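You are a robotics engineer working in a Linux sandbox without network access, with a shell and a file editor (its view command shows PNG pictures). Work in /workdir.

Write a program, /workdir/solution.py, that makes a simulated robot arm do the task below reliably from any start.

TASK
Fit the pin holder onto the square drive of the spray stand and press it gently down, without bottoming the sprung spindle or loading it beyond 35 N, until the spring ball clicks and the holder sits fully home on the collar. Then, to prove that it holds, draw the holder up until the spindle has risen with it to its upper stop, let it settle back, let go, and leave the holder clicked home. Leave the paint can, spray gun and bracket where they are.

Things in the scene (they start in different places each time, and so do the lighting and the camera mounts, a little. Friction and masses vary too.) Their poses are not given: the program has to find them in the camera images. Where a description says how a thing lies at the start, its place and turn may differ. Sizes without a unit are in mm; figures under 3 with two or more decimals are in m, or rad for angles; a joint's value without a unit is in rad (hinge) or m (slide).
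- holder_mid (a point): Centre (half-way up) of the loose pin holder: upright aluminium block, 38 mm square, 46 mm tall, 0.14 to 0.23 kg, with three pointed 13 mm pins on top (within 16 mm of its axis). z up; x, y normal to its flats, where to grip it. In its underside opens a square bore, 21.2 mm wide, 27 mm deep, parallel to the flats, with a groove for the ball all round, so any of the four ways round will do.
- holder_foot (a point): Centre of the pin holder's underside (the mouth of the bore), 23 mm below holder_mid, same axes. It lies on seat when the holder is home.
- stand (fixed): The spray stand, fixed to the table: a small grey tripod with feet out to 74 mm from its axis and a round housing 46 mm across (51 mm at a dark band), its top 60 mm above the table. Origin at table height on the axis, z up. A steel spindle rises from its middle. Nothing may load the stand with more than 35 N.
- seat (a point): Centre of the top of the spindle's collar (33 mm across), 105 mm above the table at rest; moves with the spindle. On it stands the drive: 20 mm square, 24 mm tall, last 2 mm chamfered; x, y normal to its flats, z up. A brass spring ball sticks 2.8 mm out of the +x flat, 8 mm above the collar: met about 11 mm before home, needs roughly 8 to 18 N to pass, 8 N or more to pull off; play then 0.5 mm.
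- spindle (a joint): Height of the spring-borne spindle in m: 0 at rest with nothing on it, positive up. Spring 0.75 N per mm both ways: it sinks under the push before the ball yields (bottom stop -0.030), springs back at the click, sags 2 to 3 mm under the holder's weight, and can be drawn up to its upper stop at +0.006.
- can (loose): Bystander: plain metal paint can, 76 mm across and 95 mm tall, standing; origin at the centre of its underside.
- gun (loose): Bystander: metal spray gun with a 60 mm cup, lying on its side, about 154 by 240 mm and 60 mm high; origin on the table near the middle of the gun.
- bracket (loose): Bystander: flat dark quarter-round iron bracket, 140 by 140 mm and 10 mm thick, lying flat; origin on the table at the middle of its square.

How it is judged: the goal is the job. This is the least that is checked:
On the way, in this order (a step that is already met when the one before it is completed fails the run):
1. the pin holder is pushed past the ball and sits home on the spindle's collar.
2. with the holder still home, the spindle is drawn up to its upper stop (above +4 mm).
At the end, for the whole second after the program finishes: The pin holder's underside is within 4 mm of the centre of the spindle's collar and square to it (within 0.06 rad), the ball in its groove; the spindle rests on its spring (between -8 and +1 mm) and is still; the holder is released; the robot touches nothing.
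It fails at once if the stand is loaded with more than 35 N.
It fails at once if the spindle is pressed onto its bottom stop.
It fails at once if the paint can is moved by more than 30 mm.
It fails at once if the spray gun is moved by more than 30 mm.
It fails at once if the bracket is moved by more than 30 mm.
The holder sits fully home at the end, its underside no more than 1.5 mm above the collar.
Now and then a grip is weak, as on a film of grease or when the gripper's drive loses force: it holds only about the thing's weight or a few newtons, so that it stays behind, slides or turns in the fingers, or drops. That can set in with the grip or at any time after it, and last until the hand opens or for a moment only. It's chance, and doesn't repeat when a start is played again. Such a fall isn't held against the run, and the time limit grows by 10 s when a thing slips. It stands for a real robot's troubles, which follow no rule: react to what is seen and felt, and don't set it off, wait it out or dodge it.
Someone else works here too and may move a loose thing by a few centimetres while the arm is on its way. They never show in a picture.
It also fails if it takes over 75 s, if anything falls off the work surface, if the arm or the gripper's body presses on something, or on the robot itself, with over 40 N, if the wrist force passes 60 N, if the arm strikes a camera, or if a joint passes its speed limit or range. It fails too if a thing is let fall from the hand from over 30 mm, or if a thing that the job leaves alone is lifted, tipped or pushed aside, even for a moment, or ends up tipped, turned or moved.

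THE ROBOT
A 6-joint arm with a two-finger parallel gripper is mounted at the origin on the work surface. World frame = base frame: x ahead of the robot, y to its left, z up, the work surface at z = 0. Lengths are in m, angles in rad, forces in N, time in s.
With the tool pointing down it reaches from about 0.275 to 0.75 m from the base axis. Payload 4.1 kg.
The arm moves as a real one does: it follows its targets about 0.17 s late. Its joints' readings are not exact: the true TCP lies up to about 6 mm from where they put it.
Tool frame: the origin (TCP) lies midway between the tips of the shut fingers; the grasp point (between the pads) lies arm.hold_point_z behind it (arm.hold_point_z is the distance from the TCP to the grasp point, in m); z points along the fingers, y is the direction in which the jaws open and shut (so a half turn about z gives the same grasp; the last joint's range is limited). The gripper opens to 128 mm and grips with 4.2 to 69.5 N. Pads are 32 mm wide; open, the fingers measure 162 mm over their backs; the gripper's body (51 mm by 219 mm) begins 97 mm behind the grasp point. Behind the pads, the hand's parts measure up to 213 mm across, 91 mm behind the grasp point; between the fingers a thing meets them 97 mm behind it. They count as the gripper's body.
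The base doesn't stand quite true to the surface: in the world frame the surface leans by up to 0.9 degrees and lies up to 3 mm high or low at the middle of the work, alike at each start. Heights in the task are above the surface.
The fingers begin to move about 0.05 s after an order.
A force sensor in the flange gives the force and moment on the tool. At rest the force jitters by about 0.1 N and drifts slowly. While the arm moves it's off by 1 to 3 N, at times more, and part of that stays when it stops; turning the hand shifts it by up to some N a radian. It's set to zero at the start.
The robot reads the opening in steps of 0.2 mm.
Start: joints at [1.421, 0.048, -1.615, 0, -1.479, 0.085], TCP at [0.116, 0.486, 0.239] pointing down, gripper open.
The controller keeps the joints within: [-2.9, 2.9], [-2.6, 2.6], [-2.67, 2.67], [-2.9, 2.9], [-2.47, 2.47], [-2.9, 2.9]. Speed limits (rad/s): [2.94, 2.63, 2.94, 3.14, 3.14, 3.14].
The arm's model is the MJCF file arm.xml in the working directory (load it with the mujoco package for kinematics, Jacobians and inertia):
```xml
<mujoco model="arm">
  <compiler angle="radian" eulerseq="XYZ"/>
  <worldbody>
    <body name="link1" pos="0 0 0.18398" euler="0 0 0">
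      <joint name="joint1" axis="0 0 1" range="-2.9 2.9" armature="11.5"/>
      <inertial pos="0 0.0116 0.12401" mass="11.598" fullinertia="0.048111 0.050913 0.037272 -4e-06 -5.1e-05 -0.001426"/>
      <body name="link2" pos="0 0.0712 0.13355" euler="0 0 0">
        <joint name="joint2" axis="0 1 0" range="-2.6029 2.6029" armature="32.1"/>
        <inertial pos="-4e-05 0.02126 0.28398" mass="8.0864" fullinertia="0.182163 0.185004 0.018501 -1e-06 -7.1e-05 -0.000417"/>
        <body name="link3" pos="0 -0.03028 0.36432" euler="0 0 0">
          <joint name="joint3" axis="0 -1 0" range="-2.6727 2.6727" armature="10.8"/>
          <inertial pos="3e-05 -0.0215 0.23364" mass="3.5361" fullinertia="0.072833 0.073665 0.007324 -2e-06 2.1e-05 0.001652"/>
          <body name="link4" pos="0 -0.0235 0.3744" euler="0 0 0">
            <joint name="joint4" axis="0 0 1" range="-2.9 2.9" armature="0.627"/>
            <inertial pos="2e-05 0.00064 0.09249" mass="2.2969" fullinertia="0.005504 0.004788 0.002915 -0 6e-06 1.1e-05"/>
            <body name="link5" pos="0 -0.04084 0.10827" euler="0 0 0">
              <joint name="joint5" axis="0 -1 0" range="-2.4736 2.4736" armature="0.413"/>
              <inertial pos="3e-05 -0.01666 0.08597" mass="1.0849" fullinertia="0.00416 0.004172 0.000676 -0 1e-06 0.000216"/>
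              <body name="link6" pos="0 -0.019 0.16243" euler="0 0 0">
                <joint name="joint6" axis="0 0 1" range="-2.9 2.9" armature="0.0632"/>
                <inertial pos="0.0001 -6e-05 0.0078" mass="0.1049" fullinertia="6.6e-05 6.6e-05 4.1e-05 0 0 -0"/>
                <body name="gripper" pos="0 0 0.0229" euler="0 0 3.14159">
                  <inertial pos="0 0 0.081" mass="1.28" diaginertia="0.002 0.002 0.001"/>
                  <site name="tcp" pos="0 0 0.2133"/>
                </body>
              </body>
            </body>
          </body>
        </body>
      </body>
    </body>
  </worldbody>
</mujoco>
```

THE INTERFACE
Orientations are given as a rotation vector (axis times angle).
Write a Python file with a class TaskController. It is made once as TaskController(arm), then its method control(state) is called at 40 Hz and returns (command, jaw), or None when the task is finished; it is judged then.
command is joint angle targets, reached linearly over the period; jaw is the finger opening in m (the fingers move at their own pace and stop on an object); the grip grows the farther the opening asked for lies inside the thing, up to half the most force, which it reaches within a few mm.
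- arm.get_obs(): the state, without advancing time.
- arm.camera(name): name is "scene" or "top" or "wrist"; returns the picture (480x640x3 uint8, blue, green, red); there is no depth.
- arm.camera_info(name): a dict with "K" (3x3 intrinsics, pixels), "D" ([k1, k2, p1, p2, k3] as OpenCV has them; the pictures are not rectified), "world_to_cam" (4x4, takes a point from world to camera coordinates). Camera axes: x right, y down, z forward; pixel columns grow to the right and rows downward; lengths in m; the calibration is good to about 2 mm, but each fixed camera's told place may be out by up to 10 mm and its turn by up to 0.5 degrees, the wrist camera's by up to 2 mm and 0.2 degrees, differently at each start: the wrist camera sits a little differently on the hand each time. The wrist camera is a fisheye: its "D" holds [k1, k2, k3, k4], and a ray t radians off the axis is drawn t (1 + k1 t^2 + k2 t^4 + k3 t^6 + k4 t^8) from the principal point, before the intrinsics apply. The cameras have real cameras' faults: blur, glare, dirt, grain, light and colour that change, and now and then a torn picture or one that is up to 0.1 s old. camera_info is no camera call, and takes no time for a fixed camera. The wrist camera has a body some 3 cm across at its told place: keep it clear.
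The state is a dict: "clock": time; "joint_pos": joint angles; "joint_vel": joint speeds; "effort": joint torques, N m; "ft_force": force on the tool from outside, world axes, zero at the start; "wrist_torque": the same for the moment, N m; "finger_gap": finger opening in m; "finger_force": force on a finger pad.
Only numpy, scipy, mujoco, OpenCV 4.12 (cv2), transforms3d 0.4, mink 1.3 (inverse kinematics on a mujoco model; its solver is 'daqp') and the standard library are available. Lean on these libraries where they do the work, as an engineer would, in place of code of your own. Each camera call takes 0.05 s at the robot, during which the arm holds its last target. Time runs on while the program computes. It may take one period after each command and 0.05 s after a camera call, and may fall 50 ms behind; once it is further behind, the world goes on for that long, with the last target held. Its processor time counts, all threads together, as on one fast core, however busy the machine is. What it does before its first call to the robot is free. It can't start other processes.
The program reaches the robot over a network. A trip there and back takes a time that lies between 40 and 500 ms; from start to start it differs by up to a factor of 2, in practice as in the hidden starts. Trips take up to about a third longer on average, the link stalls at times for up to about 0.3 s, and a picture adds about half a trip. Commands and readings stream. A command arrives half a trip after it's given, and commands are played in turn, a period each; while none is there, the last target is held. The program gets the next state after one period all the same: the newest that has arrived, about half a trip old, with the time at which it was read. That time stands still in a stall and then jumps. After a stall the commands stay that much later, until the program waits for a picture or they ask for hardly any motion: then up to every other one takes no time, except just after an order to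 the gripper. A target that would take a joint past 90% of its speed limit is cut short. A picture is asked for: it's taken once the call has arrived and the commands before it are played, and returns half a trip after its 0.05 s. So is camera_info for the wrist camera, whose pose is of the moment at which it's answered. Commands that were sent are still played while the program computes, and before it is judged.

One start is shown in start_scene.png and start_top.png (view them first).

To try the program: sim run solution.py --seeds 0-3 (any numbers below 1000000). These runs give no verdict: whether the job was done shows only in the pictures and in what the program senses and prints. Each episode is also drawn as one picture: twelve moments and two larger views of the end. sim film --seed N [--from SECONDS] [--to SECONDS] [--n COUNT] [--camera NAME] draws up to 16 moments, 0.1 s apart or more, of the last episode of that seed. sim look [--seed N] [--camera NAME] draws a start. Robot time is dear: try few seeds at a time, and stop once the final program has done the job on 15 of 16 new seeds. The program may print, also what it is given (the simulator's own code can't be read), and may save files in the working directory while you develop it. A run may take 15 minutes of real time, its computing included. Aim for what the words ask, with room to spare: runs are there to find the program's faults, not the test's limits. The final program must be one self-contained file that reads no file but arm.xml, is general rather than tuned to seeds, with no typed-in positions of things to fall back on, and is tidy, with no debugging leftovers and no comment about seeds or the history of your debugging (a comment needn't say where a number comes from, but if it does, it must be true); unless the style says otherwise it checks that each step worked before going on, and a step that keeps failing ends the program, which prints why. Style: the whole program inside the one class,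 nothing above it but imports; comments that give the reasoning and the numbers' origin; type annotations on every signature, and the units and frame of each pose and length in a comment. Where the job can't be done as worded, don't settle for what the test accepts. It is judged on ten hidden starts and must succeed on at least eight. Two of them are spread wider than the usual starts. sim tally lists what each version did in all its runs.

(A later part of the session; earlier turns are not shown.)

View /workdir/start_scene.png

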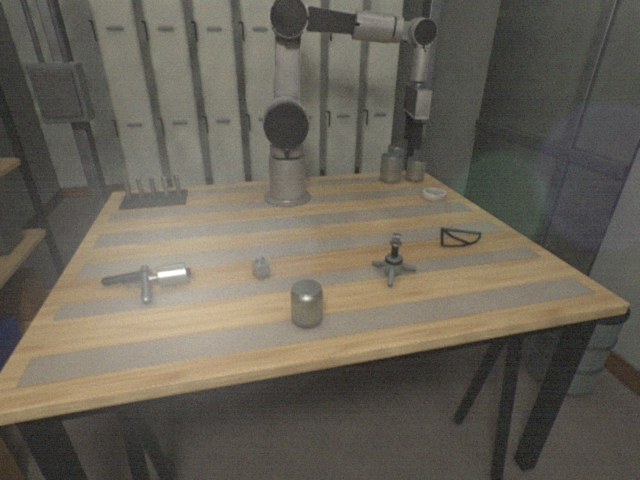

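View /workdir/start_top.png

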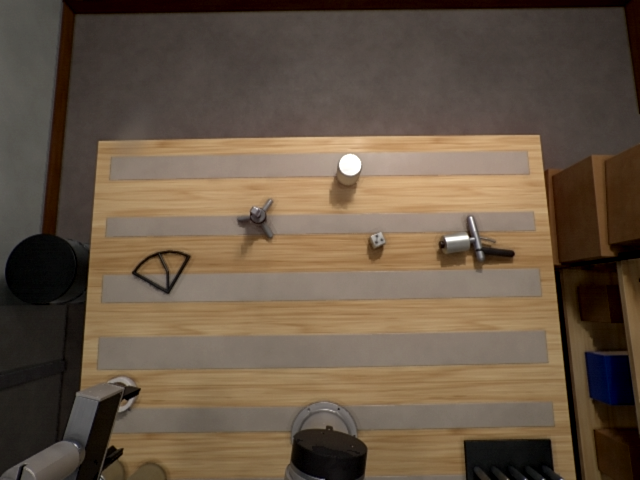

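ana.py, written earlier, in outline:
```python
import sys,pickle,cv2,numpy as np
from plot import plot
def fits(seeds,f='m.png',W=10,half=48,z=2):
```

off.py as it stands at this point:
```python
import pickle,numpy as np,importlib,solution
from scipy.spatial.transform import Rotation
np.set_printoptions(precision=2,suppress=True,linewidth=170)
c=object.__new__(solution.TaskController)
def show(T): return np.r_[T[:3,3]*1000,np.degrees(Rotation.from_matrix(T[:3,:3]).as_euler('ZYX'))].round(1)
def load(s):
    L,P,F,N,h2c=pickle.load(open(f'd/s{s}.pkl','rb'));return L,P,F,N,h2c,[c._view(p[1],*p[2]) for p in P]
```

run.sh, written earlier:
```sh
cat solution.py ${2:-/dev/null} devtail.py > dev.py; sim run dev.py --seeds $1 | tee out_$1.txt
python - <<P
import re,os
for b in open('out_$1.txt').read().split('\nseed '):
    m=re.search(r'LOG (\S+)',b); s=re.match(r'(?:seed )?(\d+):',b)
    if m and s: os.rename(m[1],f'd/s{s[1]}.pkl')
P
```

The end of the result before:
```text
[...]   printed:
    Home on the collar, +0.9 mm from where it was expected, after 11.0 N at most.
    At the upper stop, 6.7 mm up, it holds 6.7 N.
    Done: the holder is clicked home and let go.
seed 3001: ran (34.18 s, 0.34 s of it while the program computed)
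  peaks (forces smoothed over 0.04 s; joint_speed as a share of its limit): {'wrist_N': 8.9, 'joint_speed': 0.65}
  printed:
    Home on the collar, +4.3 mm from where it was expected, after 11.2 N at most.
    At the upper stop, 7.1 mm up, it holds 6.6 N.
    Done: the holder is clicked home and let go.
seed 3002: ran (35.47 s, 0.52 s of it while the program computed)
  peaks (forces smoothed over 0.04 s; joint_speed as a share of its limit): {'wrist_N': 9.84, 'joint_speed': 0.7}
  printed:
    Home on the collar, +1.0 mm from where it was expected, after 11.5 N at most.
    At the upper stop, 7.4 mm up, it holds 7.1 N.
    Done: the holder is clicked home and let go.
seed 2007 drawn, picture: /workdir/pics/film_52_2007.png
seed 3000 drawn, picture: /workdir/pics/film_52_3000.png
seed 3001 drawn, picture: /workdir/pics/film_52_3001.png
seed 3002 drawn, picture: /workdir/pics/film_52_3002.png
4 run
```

```bash
cd /workdir && bash run.sh 3001 && python - <<'E'
import pickle,glob,numpy as np
for f in sorted(glob.glob('d/s*.pkl')):
    try:
        L=[l for l in pickle.load(open(f,'rb'))[0]];P=[l for l in L if l.get('stage')=='_press']
        if not P: continue
        push=np.convolve([l['ft_force'][2]-l['zero'][2] for l in P],[.25]*4)[:len(P)];lev=np.array([(l['hand']@l['held'])[2,3]-l['seat'][2,3] for l in P])+push/750
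        k=push.argmax();m=(push[:k]>4)&(push[:k]<7);G=[l for l in L if l['stage']=='_grasp'][-1]
        print(f,'ball',np.round(1e3*lev[:k][m][[0,-1]],1),'peak',round(push[k],1),round(1e3*lev[k],1),'end',round(1e3*lev[-15],1),'seat',(P[0]['seat'][:3,3]*1e3).round(),'pick',(G['hand'][:2,3]*1e3).round())
    except Exception as e: print(f,e)
E
python ana.py f 3001
```

View /workdir/m2.png

```text
seed 3001: ran (34.68 s, 0.37 s of it while the program computed)
  peaks (forces smoothed over 0.04 s; joint_speed as a share of its limit): {'wrist_N': 8.97, 'joint_speed': 0.65}
  printed:
    3.2   fit FREE 0.85 [526.1, -152.1, -1.2, 17.6, 0.0, 0.3] 0.92
    6.7   fit FREE 0.86 [526.7, -151.4, 0.7, 17.6, -0.1, -0.0] 0.21
    6.7 seat [526.3, -151.4, 105.7, -72.4, 0.0, 0.0] 0.0007
    9.6   fit STANDING 0.95 [508.3, 316.6, 0.7, -169.1, 0.0, -0.0] 0.74
    12.2   fit STANDING 0.99 [511.0, 316.4, 0.7, 101.1, 0.0, 0.0] 0.87
    14.5   fit STANDING 0.96 [510.9, 316.5, 0.7, 101.8, 0.0, 0.0] 0.85
    16.1   fit GRIPPED 0.90 [0.1, 0.0, -15.9, -0.0, 0.0, -0.0] 
    19.1   fit GRIPPED 0.92 [0.4, -0.3, -15.9, 0.0, 0.0, -0.0] 
    25.4   fit GRIPPED 0.85 [0.2, -0.2, -15.9, 0.0, 0.0, -0.0] 
    Home on the collar, +1.4 mm from where it was expected, after 11.1 N at most.
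    25.4 PRESS peak 11.34 side 5.26 home 0.0011 seat shift [0.5 1.4]
    At the upper stop, 7.1 mm up, it holds 6.5 N.
    31.4 DRAW peak -6.66 side 2.55 top 0.0083 level 0.0009
    32.2   fit ON_AXIS 0.90 [527.8, -151.8, 105.6, 18.1, -0.1, -0.8] 
    33.3 END [0.3, -0.1, -0.1, 90.6, -0.1, -0.8]
    Done: the holder is clicked home and let go.
    LOG d/r_24092.pkl
seed 3001 drawn, picture: /workdir/pics/film_53_3001.png
1 run
d/s1004.pkl ball [11.9 10.4] peak 11.9 10.2 end 1.3 seat [528.  34. 106.] pick [ 557. -140.]
d/s12.pkl ball [12.  11.7] peak 13.3 11.2 end 2.3 seat [ 440. -126.  105.] pick [526. 315.]
d/s14.pkl ball [11.9 10.6] peak 11.3 10.1 end 1.2 seat [ 466. -266.  104.] pick [461.  68.]
d/s15.pkl ball [11.8  6.5] peak 12.5 7.0 end -1.5 seat [490. 281. 105.] pick [ 611. -238.]
d/s16.pkl ball [14.7 12.9] peak 17.6 8.9 end 2.3 seat [ 592. -204.  104.] pick [527. 216.]
d/s17.pkl ball [10.6 10.2] peak 11.1 9.5 end 0.4 seat [663.  88. 104.] pick [673. -73.]
d/s18.pkl ball [10.8 11. ] peak 12.8 9.9 end 0.8 seat [ 619. -140.  104.] pick [582.   9.]
d/s19.pkl ball [10.9 11.1] peak 12.4 10.6 end 1.7 seat [ 536. -121.  106.] pick [505. 332.]
d/s20.pkl ball [10.6  9.7] peak 12.0 9.2 end -0.1 seat [ 431. -244.  105.] pick [327.  27.]
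d/s2000.pkl ball [11.9 10.4] peak 12.0 10.2 end 1.5 seat [ 466. -174.  104.] pick [541. 140.]
d/s2007.pkl ball [11.9 11. ] peak 12.5 9.9 end 1.2 seat [ 493. -241.  102.] pick [479. 100.]
d/s21.pkl ball [23.3 13.2] peak 12.1 12.5 end 4.0 seat [634. 107. 104.] pick [ 573. -116.]
d/s23.pkl ball [10.   9.4] peak 10.1 8.5 end -0.4 seat [615. 268. 104.] pick [383.  28.]
d/s3001.pkl ball [11.7 10.6] peak 11.1 10.3 end 1.5 seat [ 526. -151.  106.] pick [510. 316.]
d/s7.pkl ball [23.7 10.8] peak 11.8 10.4 end 1.3 seat [ 502. -113.  104.] pick [536. 321.]
d/s9.pkl ball [11.2 10.8] peak 12.1 10.0 end 1.4 seat [ 460. -139.  105.] pick [611. 142.]
```

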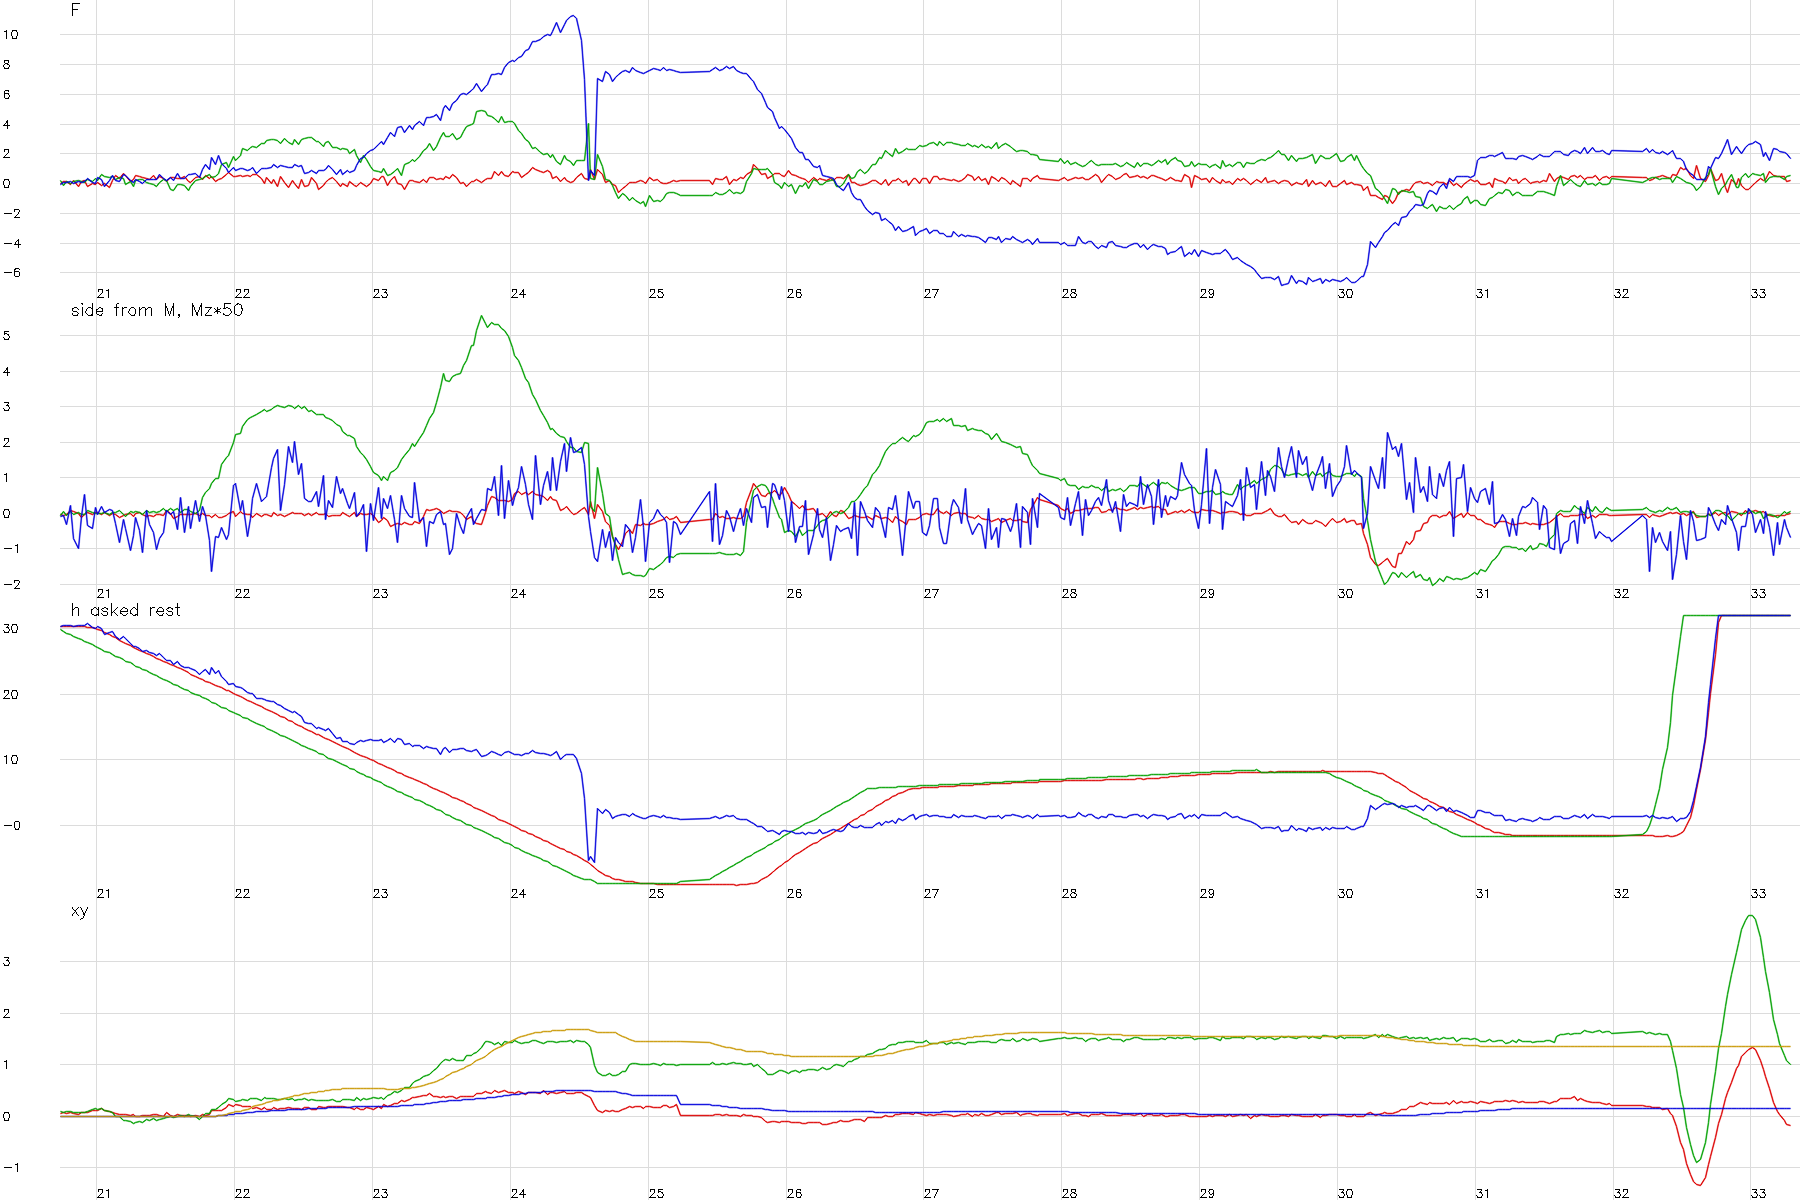

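```bash
cd /workdir && sim run solution.py --seeds 3003-3007
```

```text
seed 3003: ran (36.67 s, 0.37 s of it while the program computed)
  peaks (forces smoothed over 0.04 s; joint_speed as a share of its limit): {'wrist_N': 9.09, 'joint_speed': 0.65}
  printed:
    Home on the collar, +0.8 mm from where it was expected, after 11.6 N at most.
    At the upper stop, 7.3 mm up, it holds 6.5 N.
    Done: the holder is clicked home and let go.
seed 3004: ran (36.2 s, 0.4 s of it while the program computed)
  peaks (forces smoothed over 0.04 s; joint_speed as a share of its limit): {'wrist_N': 8.63, 'joint_speed': 0.66}
  printed:
    Home on the collar, -0.2 mm from where it was expected, after 10.7 N at most.
    At the upper stop, 7.2 mm up, it holds 6.6 N.
    Done: the holder is clicked home and let go.
seed 3005: ran (33.95 s, 0.42 s of it while the program computed)
  peaks (forces smoothed over 0.04 s; joint_speed as a share of its limit): {'wrist_N': 9.81, 'joint_speed': 0.61}; upsets: ['holder was moved 35 mm at 8.6 s']
  printed:
    Home on the collar, +0.4 mm from where it was expected, after 11.7 N at most.
    At the upper stop, 7.0 mm up, it holds 7.3 N.
    Done: the holder is clicked home and let go.
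seed 3006: ran (37.28 s, 0.37 s of it while the program computed)
  peaks (forces smoothed over 0.04 s; joint_speed as a share of its limit): {'wrist_N': 9.12, 'joint_speed': 0.65}; upsets: ['holder was moved 27 mm at 9.4 s']
  printed:
    Home on the collar, +1.3 mm from where it was expected, after 11.3 N at most.
    At the upper stop, 7.0 mm up, it holds 6.7 N.
    Done: the holder is clicked home and let go.
seed 3007: ran (34.53 s, 0.34 s of it while the program computed)
  peaks (forces smoothed over 0.04 s; joint_speed as a share of its limit): {'wrist_N': 10.87, 'joint_speed': 0.61}; upsets: ['holder was moved 22 mm at 8.4 s']
  printed:
    Home on the collar, +0.2 mm from where it was expected, after 13.1 N at most.
    At the upper stop, 7.5 mm up, it holds 6.3 N.
    Done: the holder is clicked home and let go.
seed 3003 drawn, picture: /workdir/pics/film_58_3003.png
seed 3004 drawn, picture: /workdir/pics/film_58_3004.png
seed 3005 drawn, picture: /workdir/pics/film_58_3005.png
seed 3006 drawn, picture: /workdir/pics/film_58_3006.png
seed 3007 drawn, picture: /workdir/pics/film_58_3007.png
5 run
```

```bash
cd /workdir && sim run solution.py --seeds 3008-3011
```

```text
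seed 3008: ran (35.18 s, 0.41 s of it while the program computed)
  peaks (forces smoothed over 0.04 s; joint_speed as a share of its limit): {'wrist_N': 8.78, 'joint_speed': 0.63}; upsets: ['holder was moved 26 mm at 9.0 s']
  printed:
    Home on the collar, +0.9 mm from where it was expected, after 10.9 N at most.
    At the upper stop, 7.1 mm up, it holds 6.6 N.
    Done: the holder is clicked home and let go.
seed 3009: ran (33.82 s, 0.42 s of it while the program computed)
  peaks (forces smoothed over 0.04 s; joint_speed as a share of its limit): {'wrist_N': 8.58, 'joint_speed': 0.63}; upsets: ['holder was moved 21 mm at 3.4 s']
  printed:
    Home on the collar, +0.8 mm from where it was expected, after 9.9 N at most.
    At the upper stop, 7.3 mm up, it holds 6.6 N.
    Done: the holder is clicked home and let go.
seed 3010: ran (47.46 s, 0.47 s of it while the program computed)
  peaks (forces smoothed over 0.04 s; joint_speed as a share of its limit): {'wrist_N': 9.13, 'joint_speed': 0.64}; upsets: ['holder was moved 18 mm at 1.9 s']
  printed:
    Attempt 1 failed: the holder slid in the fingers as it was lifted.
    Attempt 2 failed: the holder slid in the fingers as it was lifted.
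    Home on the collar, +1.0 mm from where it was expected, after 11.5 N at most.
    At the upper stop, 6.8 mm up, it holds 6.9 N.
    Done: the holder is clicked home and let go.
seed 3011: ran (34.36 s, 0.41 s of it while the program computed)
  peaks (forces smoothed over 0.04 s; joint_speed as a share of its limit): {'wrist_N': 8.82, 'joint_speed': 0.64}; upsets: ['holder was moved 27 mm at 8.1 s']
  printed:
    Home on the collar, +0.1 mm from where it was expected, after 10.6 N at most.
    At the upper stop, 8.0 mm up, it holds 7.6 N.
    Done: the holder is clicked home and let go.
seed 3008 drawn, picture: /workdir/pics/film_62_3008.png
seed 3009 drawn, picture: /workdir/pics/film_62_3009.png
seed 3010 drawn, picture: /workdir/pics/film_62_3010.png
seed 3011 drawn, picture: /workdir/pics/film_62_3011.png
4 run
```

```bash
cd /workdir && grep -h -o "upsets.*" out_*.txt | sort | uniq | grep -v -i "^upsets: \['holder was moved [0-9]* mm at [0-9.]* s'\]$" | head; bash run.sh 3010 && python -c "
import ana;ana.fits([3010],W=5,z=2.5 and 2,half=56)"
```

View /workdir/m.png

```text
seed 3010: ran (61.71 s, 0.42 s of it while the program computed)
  peaks (forces smoothed over 0.04 s; joint_speed as a share of its limit): {'wrist_N': 30.88, 'joint_speed': 0.64}; upsets: ['holder was moved 18 mm at 1.9 s']
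  printed:
    3.7   fit FREE 0.82 [624.3, -143.3, -2.5, 89.2, -0.3, 0.9] 0.86
    7.4   fit FREE 0.84 [623.0, -143.4, -0.2, -30.9, 0.4, 0.2] 0.58
    7.4 seat [623.5, -144.2, 104.8, 59.1, 0.0, 0.0] -0.0002
    10.0   fit STANDING 0.94 [510.7, 161.5, -0.2, 127.3, -0.0, -0.0] 0.75
    12.1   fit STANDING 0.67 [509.1, 161.9, -0.2, 38.2, -0.0, 0.0] 0.56
    14.3   fit STANDING 0.69 [508.9, 161.5, -0.2, 38.6, -0.0, -0.0] 0.44
    15.9   fit GRIPPED 0.78 [-0.0, 1.9, -16.0, 0.0, -0.0, 0.0] 
    18.1   fit GRIPPED 0.95 [0.5, 2.1, -16.0, 0.0, -0.0, -0.0] 
    24.7   fit GRIPPED 0.70 [-2.1, 1.5, -16.0, 0.0, -0.0, -0.0] 
    24.7   fit SLID 0.83 [0.4, 1.8, -10.2, 0.0, -0.4, -0.0] 0.66
    Attempt 1 failed: the holder slid in the fingers as it was pressed.
    24.7 _recover
    25.7   fit GRIPPED 0.88 [0.4, 1.7, -10.2, -0.0, -0.4, -0.0] 
    27.9   fit ON_AXIS 0.90 [624.5, -144.5, 110.8, -31.9, -5.1, -0.3] 
    27.9 _regrip
    30.1   fit GRIPPED 0.86 [1.0, 2.5, -16.1, 0.0, 0.0, -0.0] 
    Attempt 2 failed: the fingers are sliding down the holder.
    32.2 _recover
    33.4   fit GRIPPED 0.59 [1.4, 1.3, -16.1, -0.0, 0.0, -0.0] 
    33.4   fit SLID 0.85 [1.0, 2.3, -4.2, -0.0, 5.1, -0.0] 0.62
    34.1   fit ON_AXIS 0.66 [623.7, -143.7, 104.7, -29.3, -0.6, -0.4] 
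    34.1 _regrip
    35.8   fit GRIPPED 0.78 [-0.1, 1.6, -15.9, 0.0, 0.0, 0.0] 
    36.9   fit GRIPPED 0.78 [-0.1, 1.5, -15.9, 0.0, 0.0, 0.0] 
    Home on the collar, +1.7 mm from where it was expected, after 4.9 N at most.
    36.9 PRESS peak 5.32 side 5.06 home 0.0013 seat shift [ 0.08 -0.65]
    Attempt 3 failed: the holder did not draw the spindle to its stop.
    38.2 _recover
    38.7   fit GRIPPED 0.78 [-0.0, 1.4, -15.9, 0.1, 0.0, 0.0] 
    40.9   fit ON_AXIS 0.72 [623.3, -143.7, 102.6, -31.0, -1.1, -0.4] 
    40.9 _regrip
    43.0   fit GRIPPED 0.65 [0.5, 2.3, -15.7, -0.0, 0.0, -0.0] 
    43.0   fit SLID 0.78 [0.0, 1.7, 13.0, -0.0, -0.6, 0.0] 0.56
    Attempt 4 failed: the bore missed the drive.
    45.8 _recover
    46.8   fit GRIPPED 0.81 [-0.0, 1.7, 13.0, -0.0, -0.6, 0.0] 
    47.8   fit GRIPPED 0.87 [0.1, 1.7, 13.0, -0.1, -0.6, 0.0] 
    Attempt 5 failed: the bore missed the drive.
    53.8 _recover
    54.8   fit GRIPPED 0.79 [0.0, 1.7, 13.0, -0.1, -0.6, 0.0] 
    55.9   fit GRIPPED 0.80 [0.1, 1.7, 13.0, -0.1, -0.6, 0.0] 
    Attempt 6 failed: the hand met something on its way down.
    56.8 _recover
    57.3   fit GRIPPED 0.80 [0.1, 1.8, 13.0, -0.1, -0.6, 0.0] 
    57.3 _put_back
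    Stopped: the job failed 6 times.
    LOG d/r_15752.pkl
seed 3010 drawn, picture: /workdir/pics/film_63_3010.png
1 run
```

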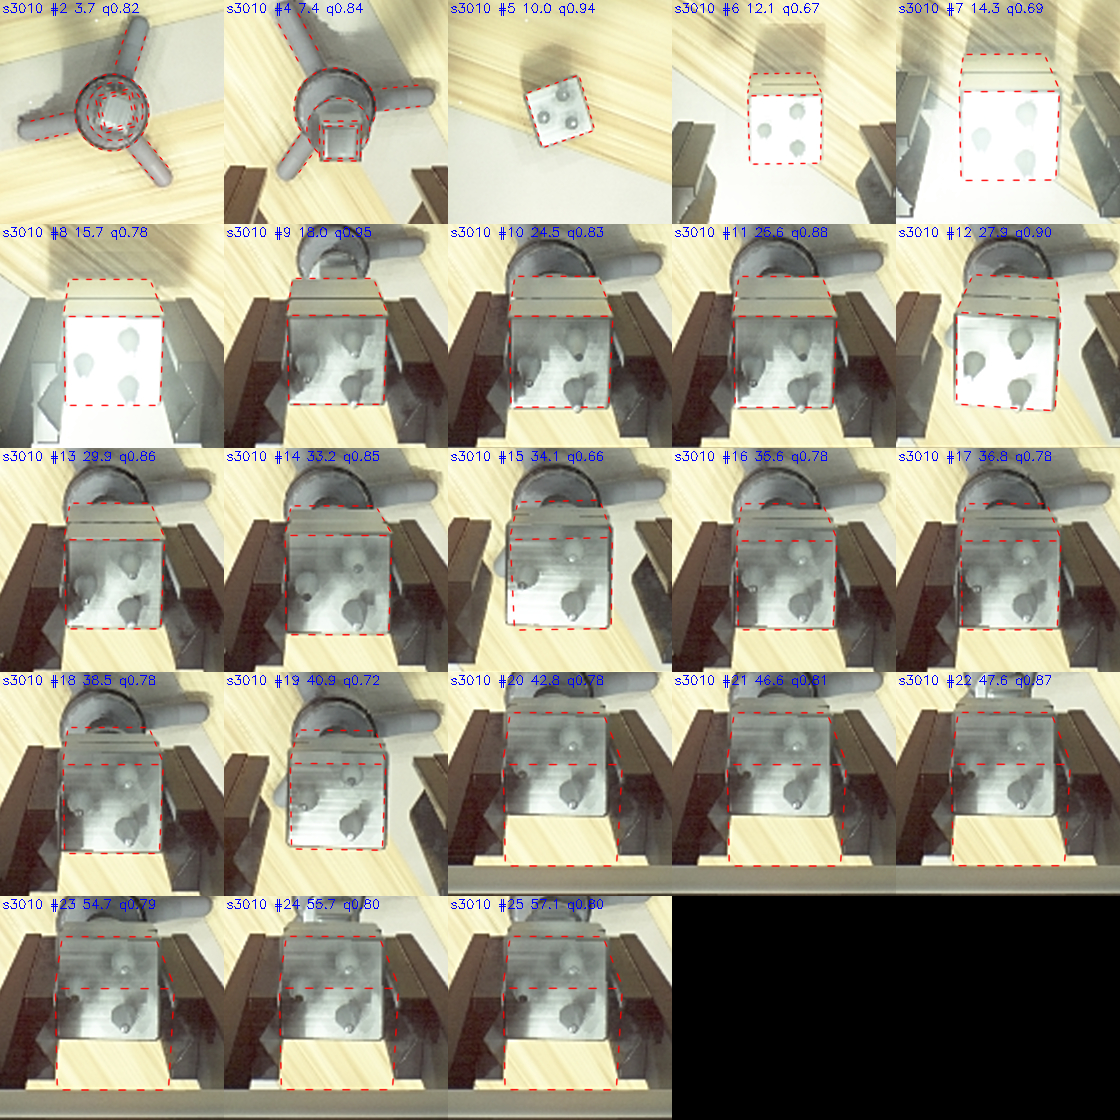

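```bash
cd /workdir && python ana.py f 3010; cat > t13.py <<'E'
from off import *
import cv2
L,P,F,N,h2c,W=load(3010)
o=[]
for i in (12,13,14,15,16,18,19,20):
    uv=[f for f in F if f[0]==13][0][1].reshape(-1,2).mean(0)
    t=cv2.resize(cv2.getRectSubPix(P[i][1],(110,130),(uv[0],uv[1]-8)),None,fx=4,fy=4,interpolation=cv2.INTER_CUBIC)
    cv2.putText(t,f'#{i} hand z {1e3*(P[i][3][2,3]-L[-1]["seat"][2,3]):.1f}',(2,20),0,.7,(0,0,255),2);o.append(t)
cv2.imwrite('m.png',np.vstack([np.hstack(o[:4]),np.hstack(o[4:])]))
for l in L:
    if 20<l['clock']<47 and int(l['clock']*40)%12==0: print(round(l['clock'],1),l['stage'],'hz %.1f'%(1e3*(l['hand'][2,3]-l['seat'][2,3])),(l['ft_force']-l['zero'][:3]).round(1),round(l['finger_gap']*1e3,1),round(l['finger_force'],1))
E
python t13.py
```

View /workdir/m.png

View /workdir/m2.png

```text
20.1 _press hz 46.0 [-0.1 -0.1  0. ] 37.8 34.7
20.4 _press hz 44.8 [-0.4 -0.   0.6] 37.8 34.7
20.7 _press hz 41.6 [-0.3 -0.2  0.7] 37.8 34.7
21.0 _press hz 38.9 [-0.6 -0.2  0.6] 37.8 34.7
21.0 _press hz 38.7 [-0.2 -0.2  0.5] 37.8 34.7
21.3 _press hz 35.8 [-0.2  0.2  0.1] 37.8 34.7
21.6 _press hz 32.8 [-0.4  0.1  0.3] 37.8 34.7
21.9 _press hz 29.8 [-0.3 -0.5  0.2] 37.8 34.7
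22.2 _press hz 26.9 [-0.4 -0.1  0.6] 37.8 34.7
22.2 _press hz 26.8 [-0.2  0.   0.4] 37.8 34.7
22.5 _press hz 24.1 [ 0.7 -0.5  2.6] 37.8 34.7
22.8 _press hz 21.1 [ 2.1 -1.5  4.2] 37.8 34.8
23.1 _press hz 18.0 [ 2.2 -1.6  6.2] 37.8 34.8
23.4 _press hz 15.0 [ 1.1 -0.6  8.7] 37.8 34.8
23.7 _press hz 12.0 [ 0.3 -0.7  8.9] 37.8 34.8
24.0 _press hz 9.0 [ 0.3 -0.6  8.9] 37.8 34.8
24.3 _press hz 7.0 [ 0.8 -1.   9. ] 37.8 34.8
24.9 _recover hz 6.9 [ 0.4 -1.   9. ] 37.8 34.8
25.2 _recover hz 8.2 [ 2.8 -1.7  6.3] 37.8 34.8
25.5 _recover hz 13.5 [ 2.  -2.5  2.6] 37.8 34.7
25.8 _recover hz 14.4 [ 2.1 -2.4  2.7] 37.8 34.7
26.1 _recover hz 14.4 [-0.1  0.1  1.8] 61.5 0.0
26.4 _recover hz 14.4 [-0.4  0.1  1.8] 61.9 0.0
26.7 _recover hz 14.5 [-0.2  0.2  1.9] 61.9 0.0
27.0 _recover hz 14.5 [-0.3  0.2  2.1] 61.9 0.0
27.3 _recover hz 14.6 [-0.2 -0.2  2.1] 61.9 0.0
27.6 _recover hz 14.6 [-0.6 -0.1  1.9] 61.9 0.0
28.5 _regrip hz 25.9 [ 0.3 -0.1  2.1] 61.9 0.0
28.8 _regrip hz 24.6 [ 0.  -0.2  1.8] 61.9 0.0
28.8 _regrip hz 24.6 [ 0.  -0.2  1.7] 61.9 0.0
29.1 _regrip hz 24.5 [ 0.1 -0.2  1.9] 47.3 0.0
29.4 _regrip hz 24.4 [-2.7  1.2  3.9] 39.4 1.4
29.7 _regrip hz 24.5 [ 0.7 -0.3  2.6] 38.0 5.3
30.3 _press hz 24.4 [ 0.9 -0.8  2.6] 38.0 4.8
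30.6 _press hz 21.5 [ 1.1 -0.8  2.9] 38.0 4.8
30.9 _press hz 18.6 [ 1.6 -1.4  3. ] 38.0 4.8
31.2 _press hz 15.5 [ 1.3 -0.8  2.9] 38.0 4.8
31.5 _press hz 12.5 [ 1.1 -0.7  2.9] 38.0 4.8
31.8 _press hz 9.5 [ 0.2 -0.7  2.9] 38.0 4.8
32.1 _press hz 6.5 [-0.  -0.4  2.7] 38.0 4.8
32.4 _recover hz 3.6 [0.1 0.4 2.7] 38.0 4.8
32.7 _recover hz 5.0 [ 1.5 -0.7  1.5] 38.0 4.8
33.0 _recover hz 10.6 [ 0.5 -0.7  0.9] 38.0 4.8
33.6 _recover hz 12.4 [0.  0.1 1.2] 54.3 0.0
33.9 _recover hz 12.5 [-0.1  0.1  1.7] 61.9 0.0
34.2 _regrip hz 12.5 [-0.2  0.   1.4] 61.9 0.0
34.5 _regrip hz 13.3 [0.1 0.2 1.4] 61.9 0.0
34.8 _regrip hz 13.6 [-0.1  0.   1.5] 49.4 0.0
35.1 _regrip hz 13.6 [-1.2  0.6  2.4] 40.6 0.5
35.4 _regrip hz 13.5 [-0.8  1.5  2.2] 38.0 34.5
36.0 _press hz 13.5 [-2.5  4.2  2.4] 38.0 34.5
36.3 _press hz 12.0 [-3.   4.5  4.9] 38.0 34.5
36.6 _press hz 10.7 [-2.5  4.4  5. ] 38.0 34.5
37.2 _draw hz 9.9 [-1.3  0.6  5.5] 38.0 34.5
37.5 _draw hz 13.1 [ 0.9 -0.4  1.9] 38.0 34.6
37.8 _draw hz 17.0 [1.2 0.5 0.2] 38.0 34.6
38.1 _draw hz 20.6 [ 0.6  0.6 -0.5] 38.0 34.5
38.4 _recover hz 22.0 [ 0.   0.1 -0.5] 38.0 34.5
39.0 _recover hz 22.3 [-0.2 -0.   2. ] 59.2 0.0
39.3 _recover hz 22.4 [-0.4  0.1  1.7] 61.9 0.0
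39.6 _recover hz 22.4 [-0.4 -0.   1.6] 61.9 0.0
39.9 _recover hz 22.4 [-0.4 -0.   1.6] 61.9 0.0
40.2 _recover hz 22.4 [-0.3 -0.1  1.7] 61.9 0.0
40.5 _recover hz 22.4 [-0.6 -0.3  1.6] 61.9 0.0
41.1 _regrip hz 22.4 [-0.8  0.   2. ] 61.9 0.0
41.7 _regrip hz 13.2 [-0.2  0.2  2.6] 61.9 0.0
42.0 _regrip hz 13.3 [-0.2  0.2  2.3] 48.3 0.0
42.3 _regrip hz 13.5 [-1.1  0.3  2.8] 40.1 0.3
42.6 _regrip hz 13.6 [-0.8 -0.2  2.4] 38.3 34.0
42.6 _regrip hz 13.5 [-0.6  0.1  2.3] 38.3 34.0
43.5 _press hz 11.3 [-2.8 -0.1  5.3] 38.3 34.0
43.8 _press hz 8.4 [-1.9  0.2  6.6] 38.3 34.0
44.4 _press hz 6.1 [-1.9 -0.2  8.1] 38.3 34.0
44.7 _press hz 5.7 [-2.  -0.1  8.2] 38.3 34.0
45.0 _press hz 5.4 [-2.   0.1  8.4] 38.3 34.0
45.3 _press hz 5.3 [-1.8  0.2  8.6] 38.3 34.0
45.6 _press hz 5.2 [-1.8  0.3  8.5] 38.3 34.0
45.6 _press hz 5.1 [-1.8  0.3  8.7] 38.3 34.0
45.9 _recover hz 5.0 [-2.2  0.   8.4] 38.3 34.0
46.2 _recover hz 5.9 [-0.1 -0.5  6.4] 38.3 34.0
46.5 _recover hz 11.0 [ 0.7 -2.1  2.9] 38.3 34.0
46.8 _carry hz 12.0 [ 2.  -1.8  3.2] 38.3 34.0
```

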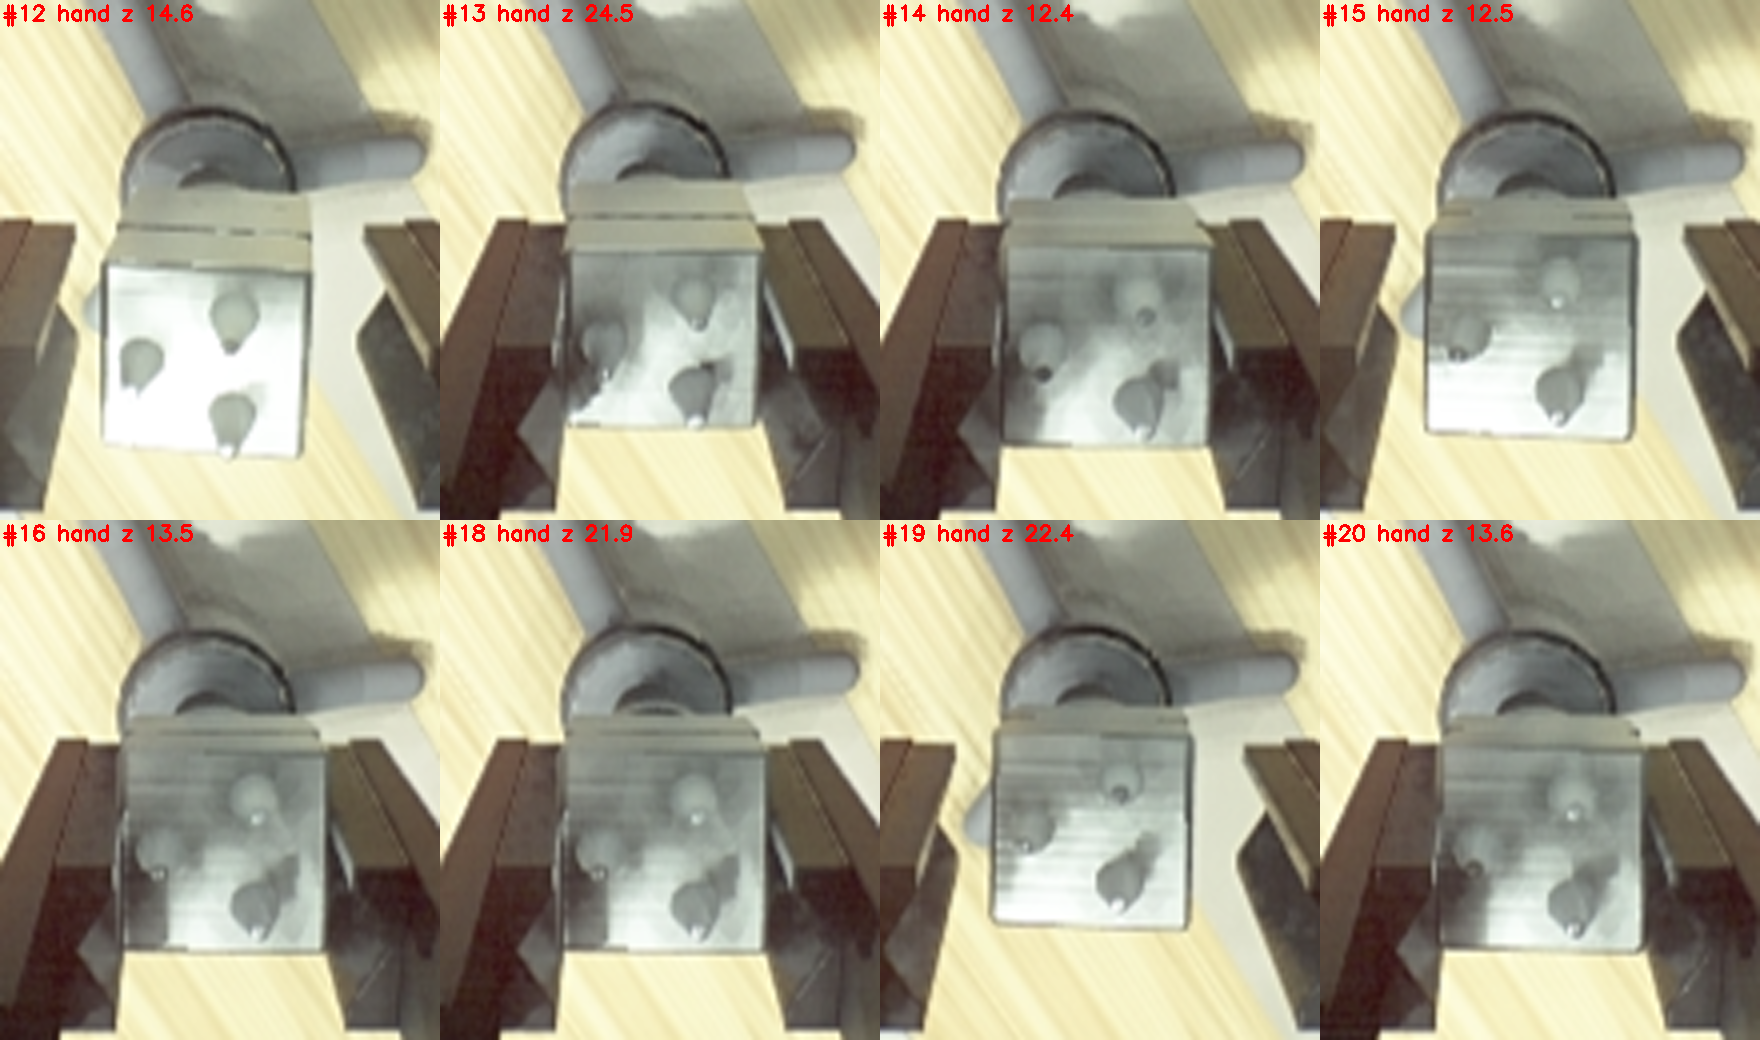

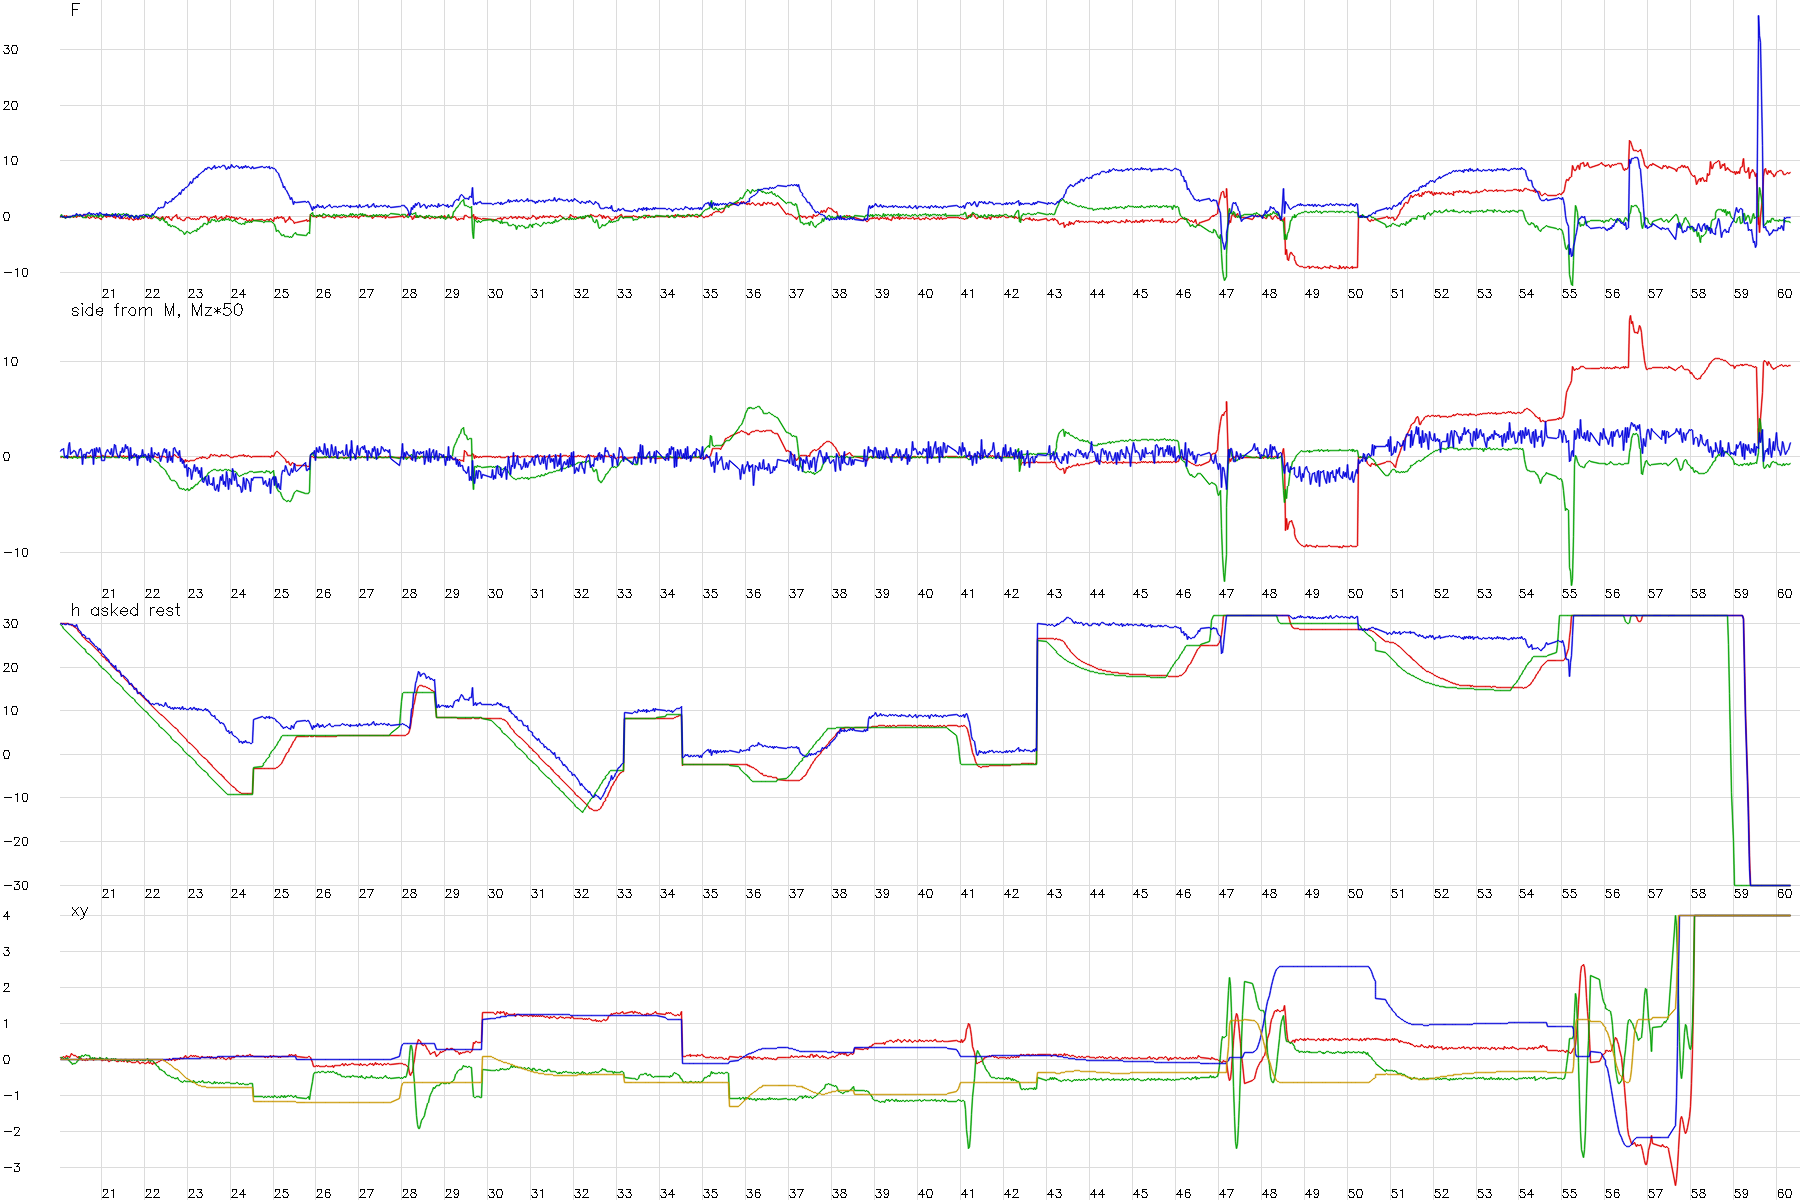

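```bash
cd /workdir && cat > t14.py <<'E'
from off import *
import cv2,time
C=solution.TaskController
def run(s,ids=None):
    L,P,F,N,h2c,W=load(s);o=[]
    for f in F:
        if f[5]!='_holder_edges' or abs(f[3][2,3]-.11)>.02: continue
        i=f[0];seat=min(L,key=lambda l:abs(l['clock']-P[i][0]))['seat'];R=[];t=time.time()
        for z in np.arange(-.003,.022,.004):
            for rx in (0,-.09,.09):
                for ry in (0,-.1,.1,-.2,.2):
                    piv=.018-z/2
                    st=seat@c._pose((0,0,z+piv),(rx,ry,0))@c._pose((0,0,-piv))
                    T,q=c._fit([W[i]],c._holder_edges,st,(.001,.001,.005,.02,.03,.02));R.append((q,np.linalg.inv(seat)@T))
        R.sort(key=lambda r:-r[0]);print(s,i,'was %.2f'%f[2],show(np.linalg.inv(seat)@f[3]));[print('     %.2f'%q,show(T)) for q,T in R[:3]]
        T=seat@R[0][1];uv=c._project(W[i],c._apply(T,c._holder_edges(np.linalg.inv(W[i].to_cam@T)[:3,3])[:,:6].reshape(-1,2,3)));m=np.rint(uv.reshape(-1,2).mean(0));z=4;half=50
        im=cv2.warpAffine(P[i][1],np.array([[z,0,z*(half-m[0])],[0,z,z*(half-m[1])]],float),(2*half*z,)*2,flags=cv2.INTER_CUBIC)
        for a,b in (uv-m+half)*z: a,b=a+.3*(b-a),b+.3*(a-b);cv2.line(im,tuple((a*16).astype(int)),tuple((b*16).astype(int)),(0,0,255),1,cv2.LINE_AA,4)
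        o.append(im)
    return o
cv2.imwrite('m.png',np.hstack(run(3010)));run(19);run(21);run(2000);run(2007)
E
python t14.py; python - <<'E'
import pickle
L=pickle.load(open('/workdir/d/s3010.pkl','rb'))[0]
print([(round(l['clock'],2),round(l['finger_force'],1)) for l in L if 29.3<l['clock']<30.3])
E
```

View /workdir/m.png

```text
3010 12 was 0.90 [  0.1  -0.3   6.  -91.   -5.1  -0.3]
     0.92 [-0.1 -0.9  6.5 -0.7  1.1 -5.9]
     0.92 [-0.1 -0.9  6.3 -0.7  1.1 -5.9]
     0.90 [ 0.1 -0.9  5.1 -0.8 -1.4 -5.7]
3010 15 was 0.66 [  0.4   0.7  -0.1 -88.5  -0.6  -0.4]
     0.94 [-0.5 -0.9  8.7  0.4 10.7 -4.6]
     0.94 [-0.8 -1.   8.1  0.4 10.7 -4.5]
     0.93 [ 0.6  1.3  5.7 -0.   8.1 -1.2]
3010 19 was 0.72 [  0.3   1.1  -2.2 -90.2  -1.1  -0.4]
     0.92 [-1.7 -1.7  4.5 -0.3 11.2 -6.1]
     0.91 [-1.7 -0.1  4.6 -0.5 11.1 -2.4]
     0.90 [-2.3 -1.7  2.1 -1.2  9.8 -5.2]
19 10 was 0.86 [ -0.1   0.3   6.4 -89.8  -5.4   0.5]
     0.97 [ 0.3 -0.4  5.9  0.4 -2.1 -6.3]
     0.97 [-0.1 -0.3  5.8  0.2 -1.7 -6.2]
     0.97 [-0.  -0.2  5.9  0.2 -1.7 -6.1]
19 14 was 0.90 [ -0.4  -0.1  -1.4 -90.1   0.1   1. ]
     0.93 [ 0.   0.4 -2.3 -0.5 -2.1  0.9]
     0.92 [-0.4  0.9 -1.4 -0.  -1.2  3. ]
     0.92 [ 0.3  1.3 -1.5  0.1 -2.4  3.7]
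19 17 was 0.91 [ -0.5  -0.5  -1.8 -90.2   0.3   1.1]
     0.92 [-0.6 -0.7 -2.3 -0.2 -1.4  0.1]
     0.91 [-0.5 -0.8 -2.2 -0.1 -1.4 -0. ]
     0.91 [-0.5 -0.8 -2.  -0.1 -1.4 -0. ]
21 11 was 0.96 [  0.1  -0.6   7.9 -89.6  -4.6  -0.4]
     0.93 [ 0.1 -1.   7.9  0.5  0.6 -5.1]
     0.93 [ 0.1 -1.   8.   0.5  0.6 -5. ]
     0.93 [-0.  -1.4  6.7  0.4  0.2 -5.4]
21 15 was 0.90 [ -0.5  -0.5  -0.1 -90.4   0.6  -0.3]
     0.90 [-1.2 -0.9  0.  -0.4  1.3  0.1]
     0.90 [-1.1 -0.5 -1.5 -0.4  0.5  0.9]
     0.90 [-0.9 -0.4 -0.6 -0.5  0.6  0.9]
21 18 was 0.95 [ -0.6  -1.   -0.8 -89.6   1.1   0.7]
     0.96 [-1.  -2.6 -1.4  0.6 -0.6 -2.7]
     0.96 [-0.9 -2.5 -1.2  0.6 -0.6 -2.6]
     0.96 [-0.1 -2.  -1.   0.4 -1.7 -2. ]
2000 13 was 0.78 [-0.4 -0.2 -3.3 89.1 -0.2 -1.2]
     0.81 [ 0.4 -0.1 -3.8 -0.6 -3.   0.5]
     0.78 [-0.6 -0.2 -4.2 -1.  -1.7  0.3]
     0.78 [-0.6 -0.2 -4.1 -1.  -1.7  0.3]
2007 29 was 0.90 [ 0.4  0.2 -0.6 90.9 -0.1  0.6]
     0.94 [ 0.8  0.8  0.1  0.9 -1.9  0.8]
     0.93 [ 0.4  1.8 -0.2  0.4  0.8  2.3]
     0.93 [ 0.4  1.9 -0.2  0.4  0.8  2.3]
[(29.32, 1.0), (29.35, 1.1), (29.37, 1.1), (29.39, 1.3), (29.42, 1.4), (29.44, 1.4), (29.47, 21.5), (29.49, 34.2), (29.52, 34.2), (29.54, 34.2), (29.57, 34.2), (29.59, 34.2), (29.62, 34.2), (29.64, 26.1), (29.67, 11.0), (29.69, 6.3), (29.72, 5.3), (29.74, 4.9), (29.77, 4.8), (29.79, 4.8), (29.82, 4.8), (29.84, 4.8), (29.87, 4.8), (30.07, 4.8), (30.1, 4.8), (30.12, 4.8), (30.15, 4.8), (30.18, 4.8), (30.2, 4.8), (30.23, 4.8), (30.25, 4.8), (30.28, 4.8)]
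```

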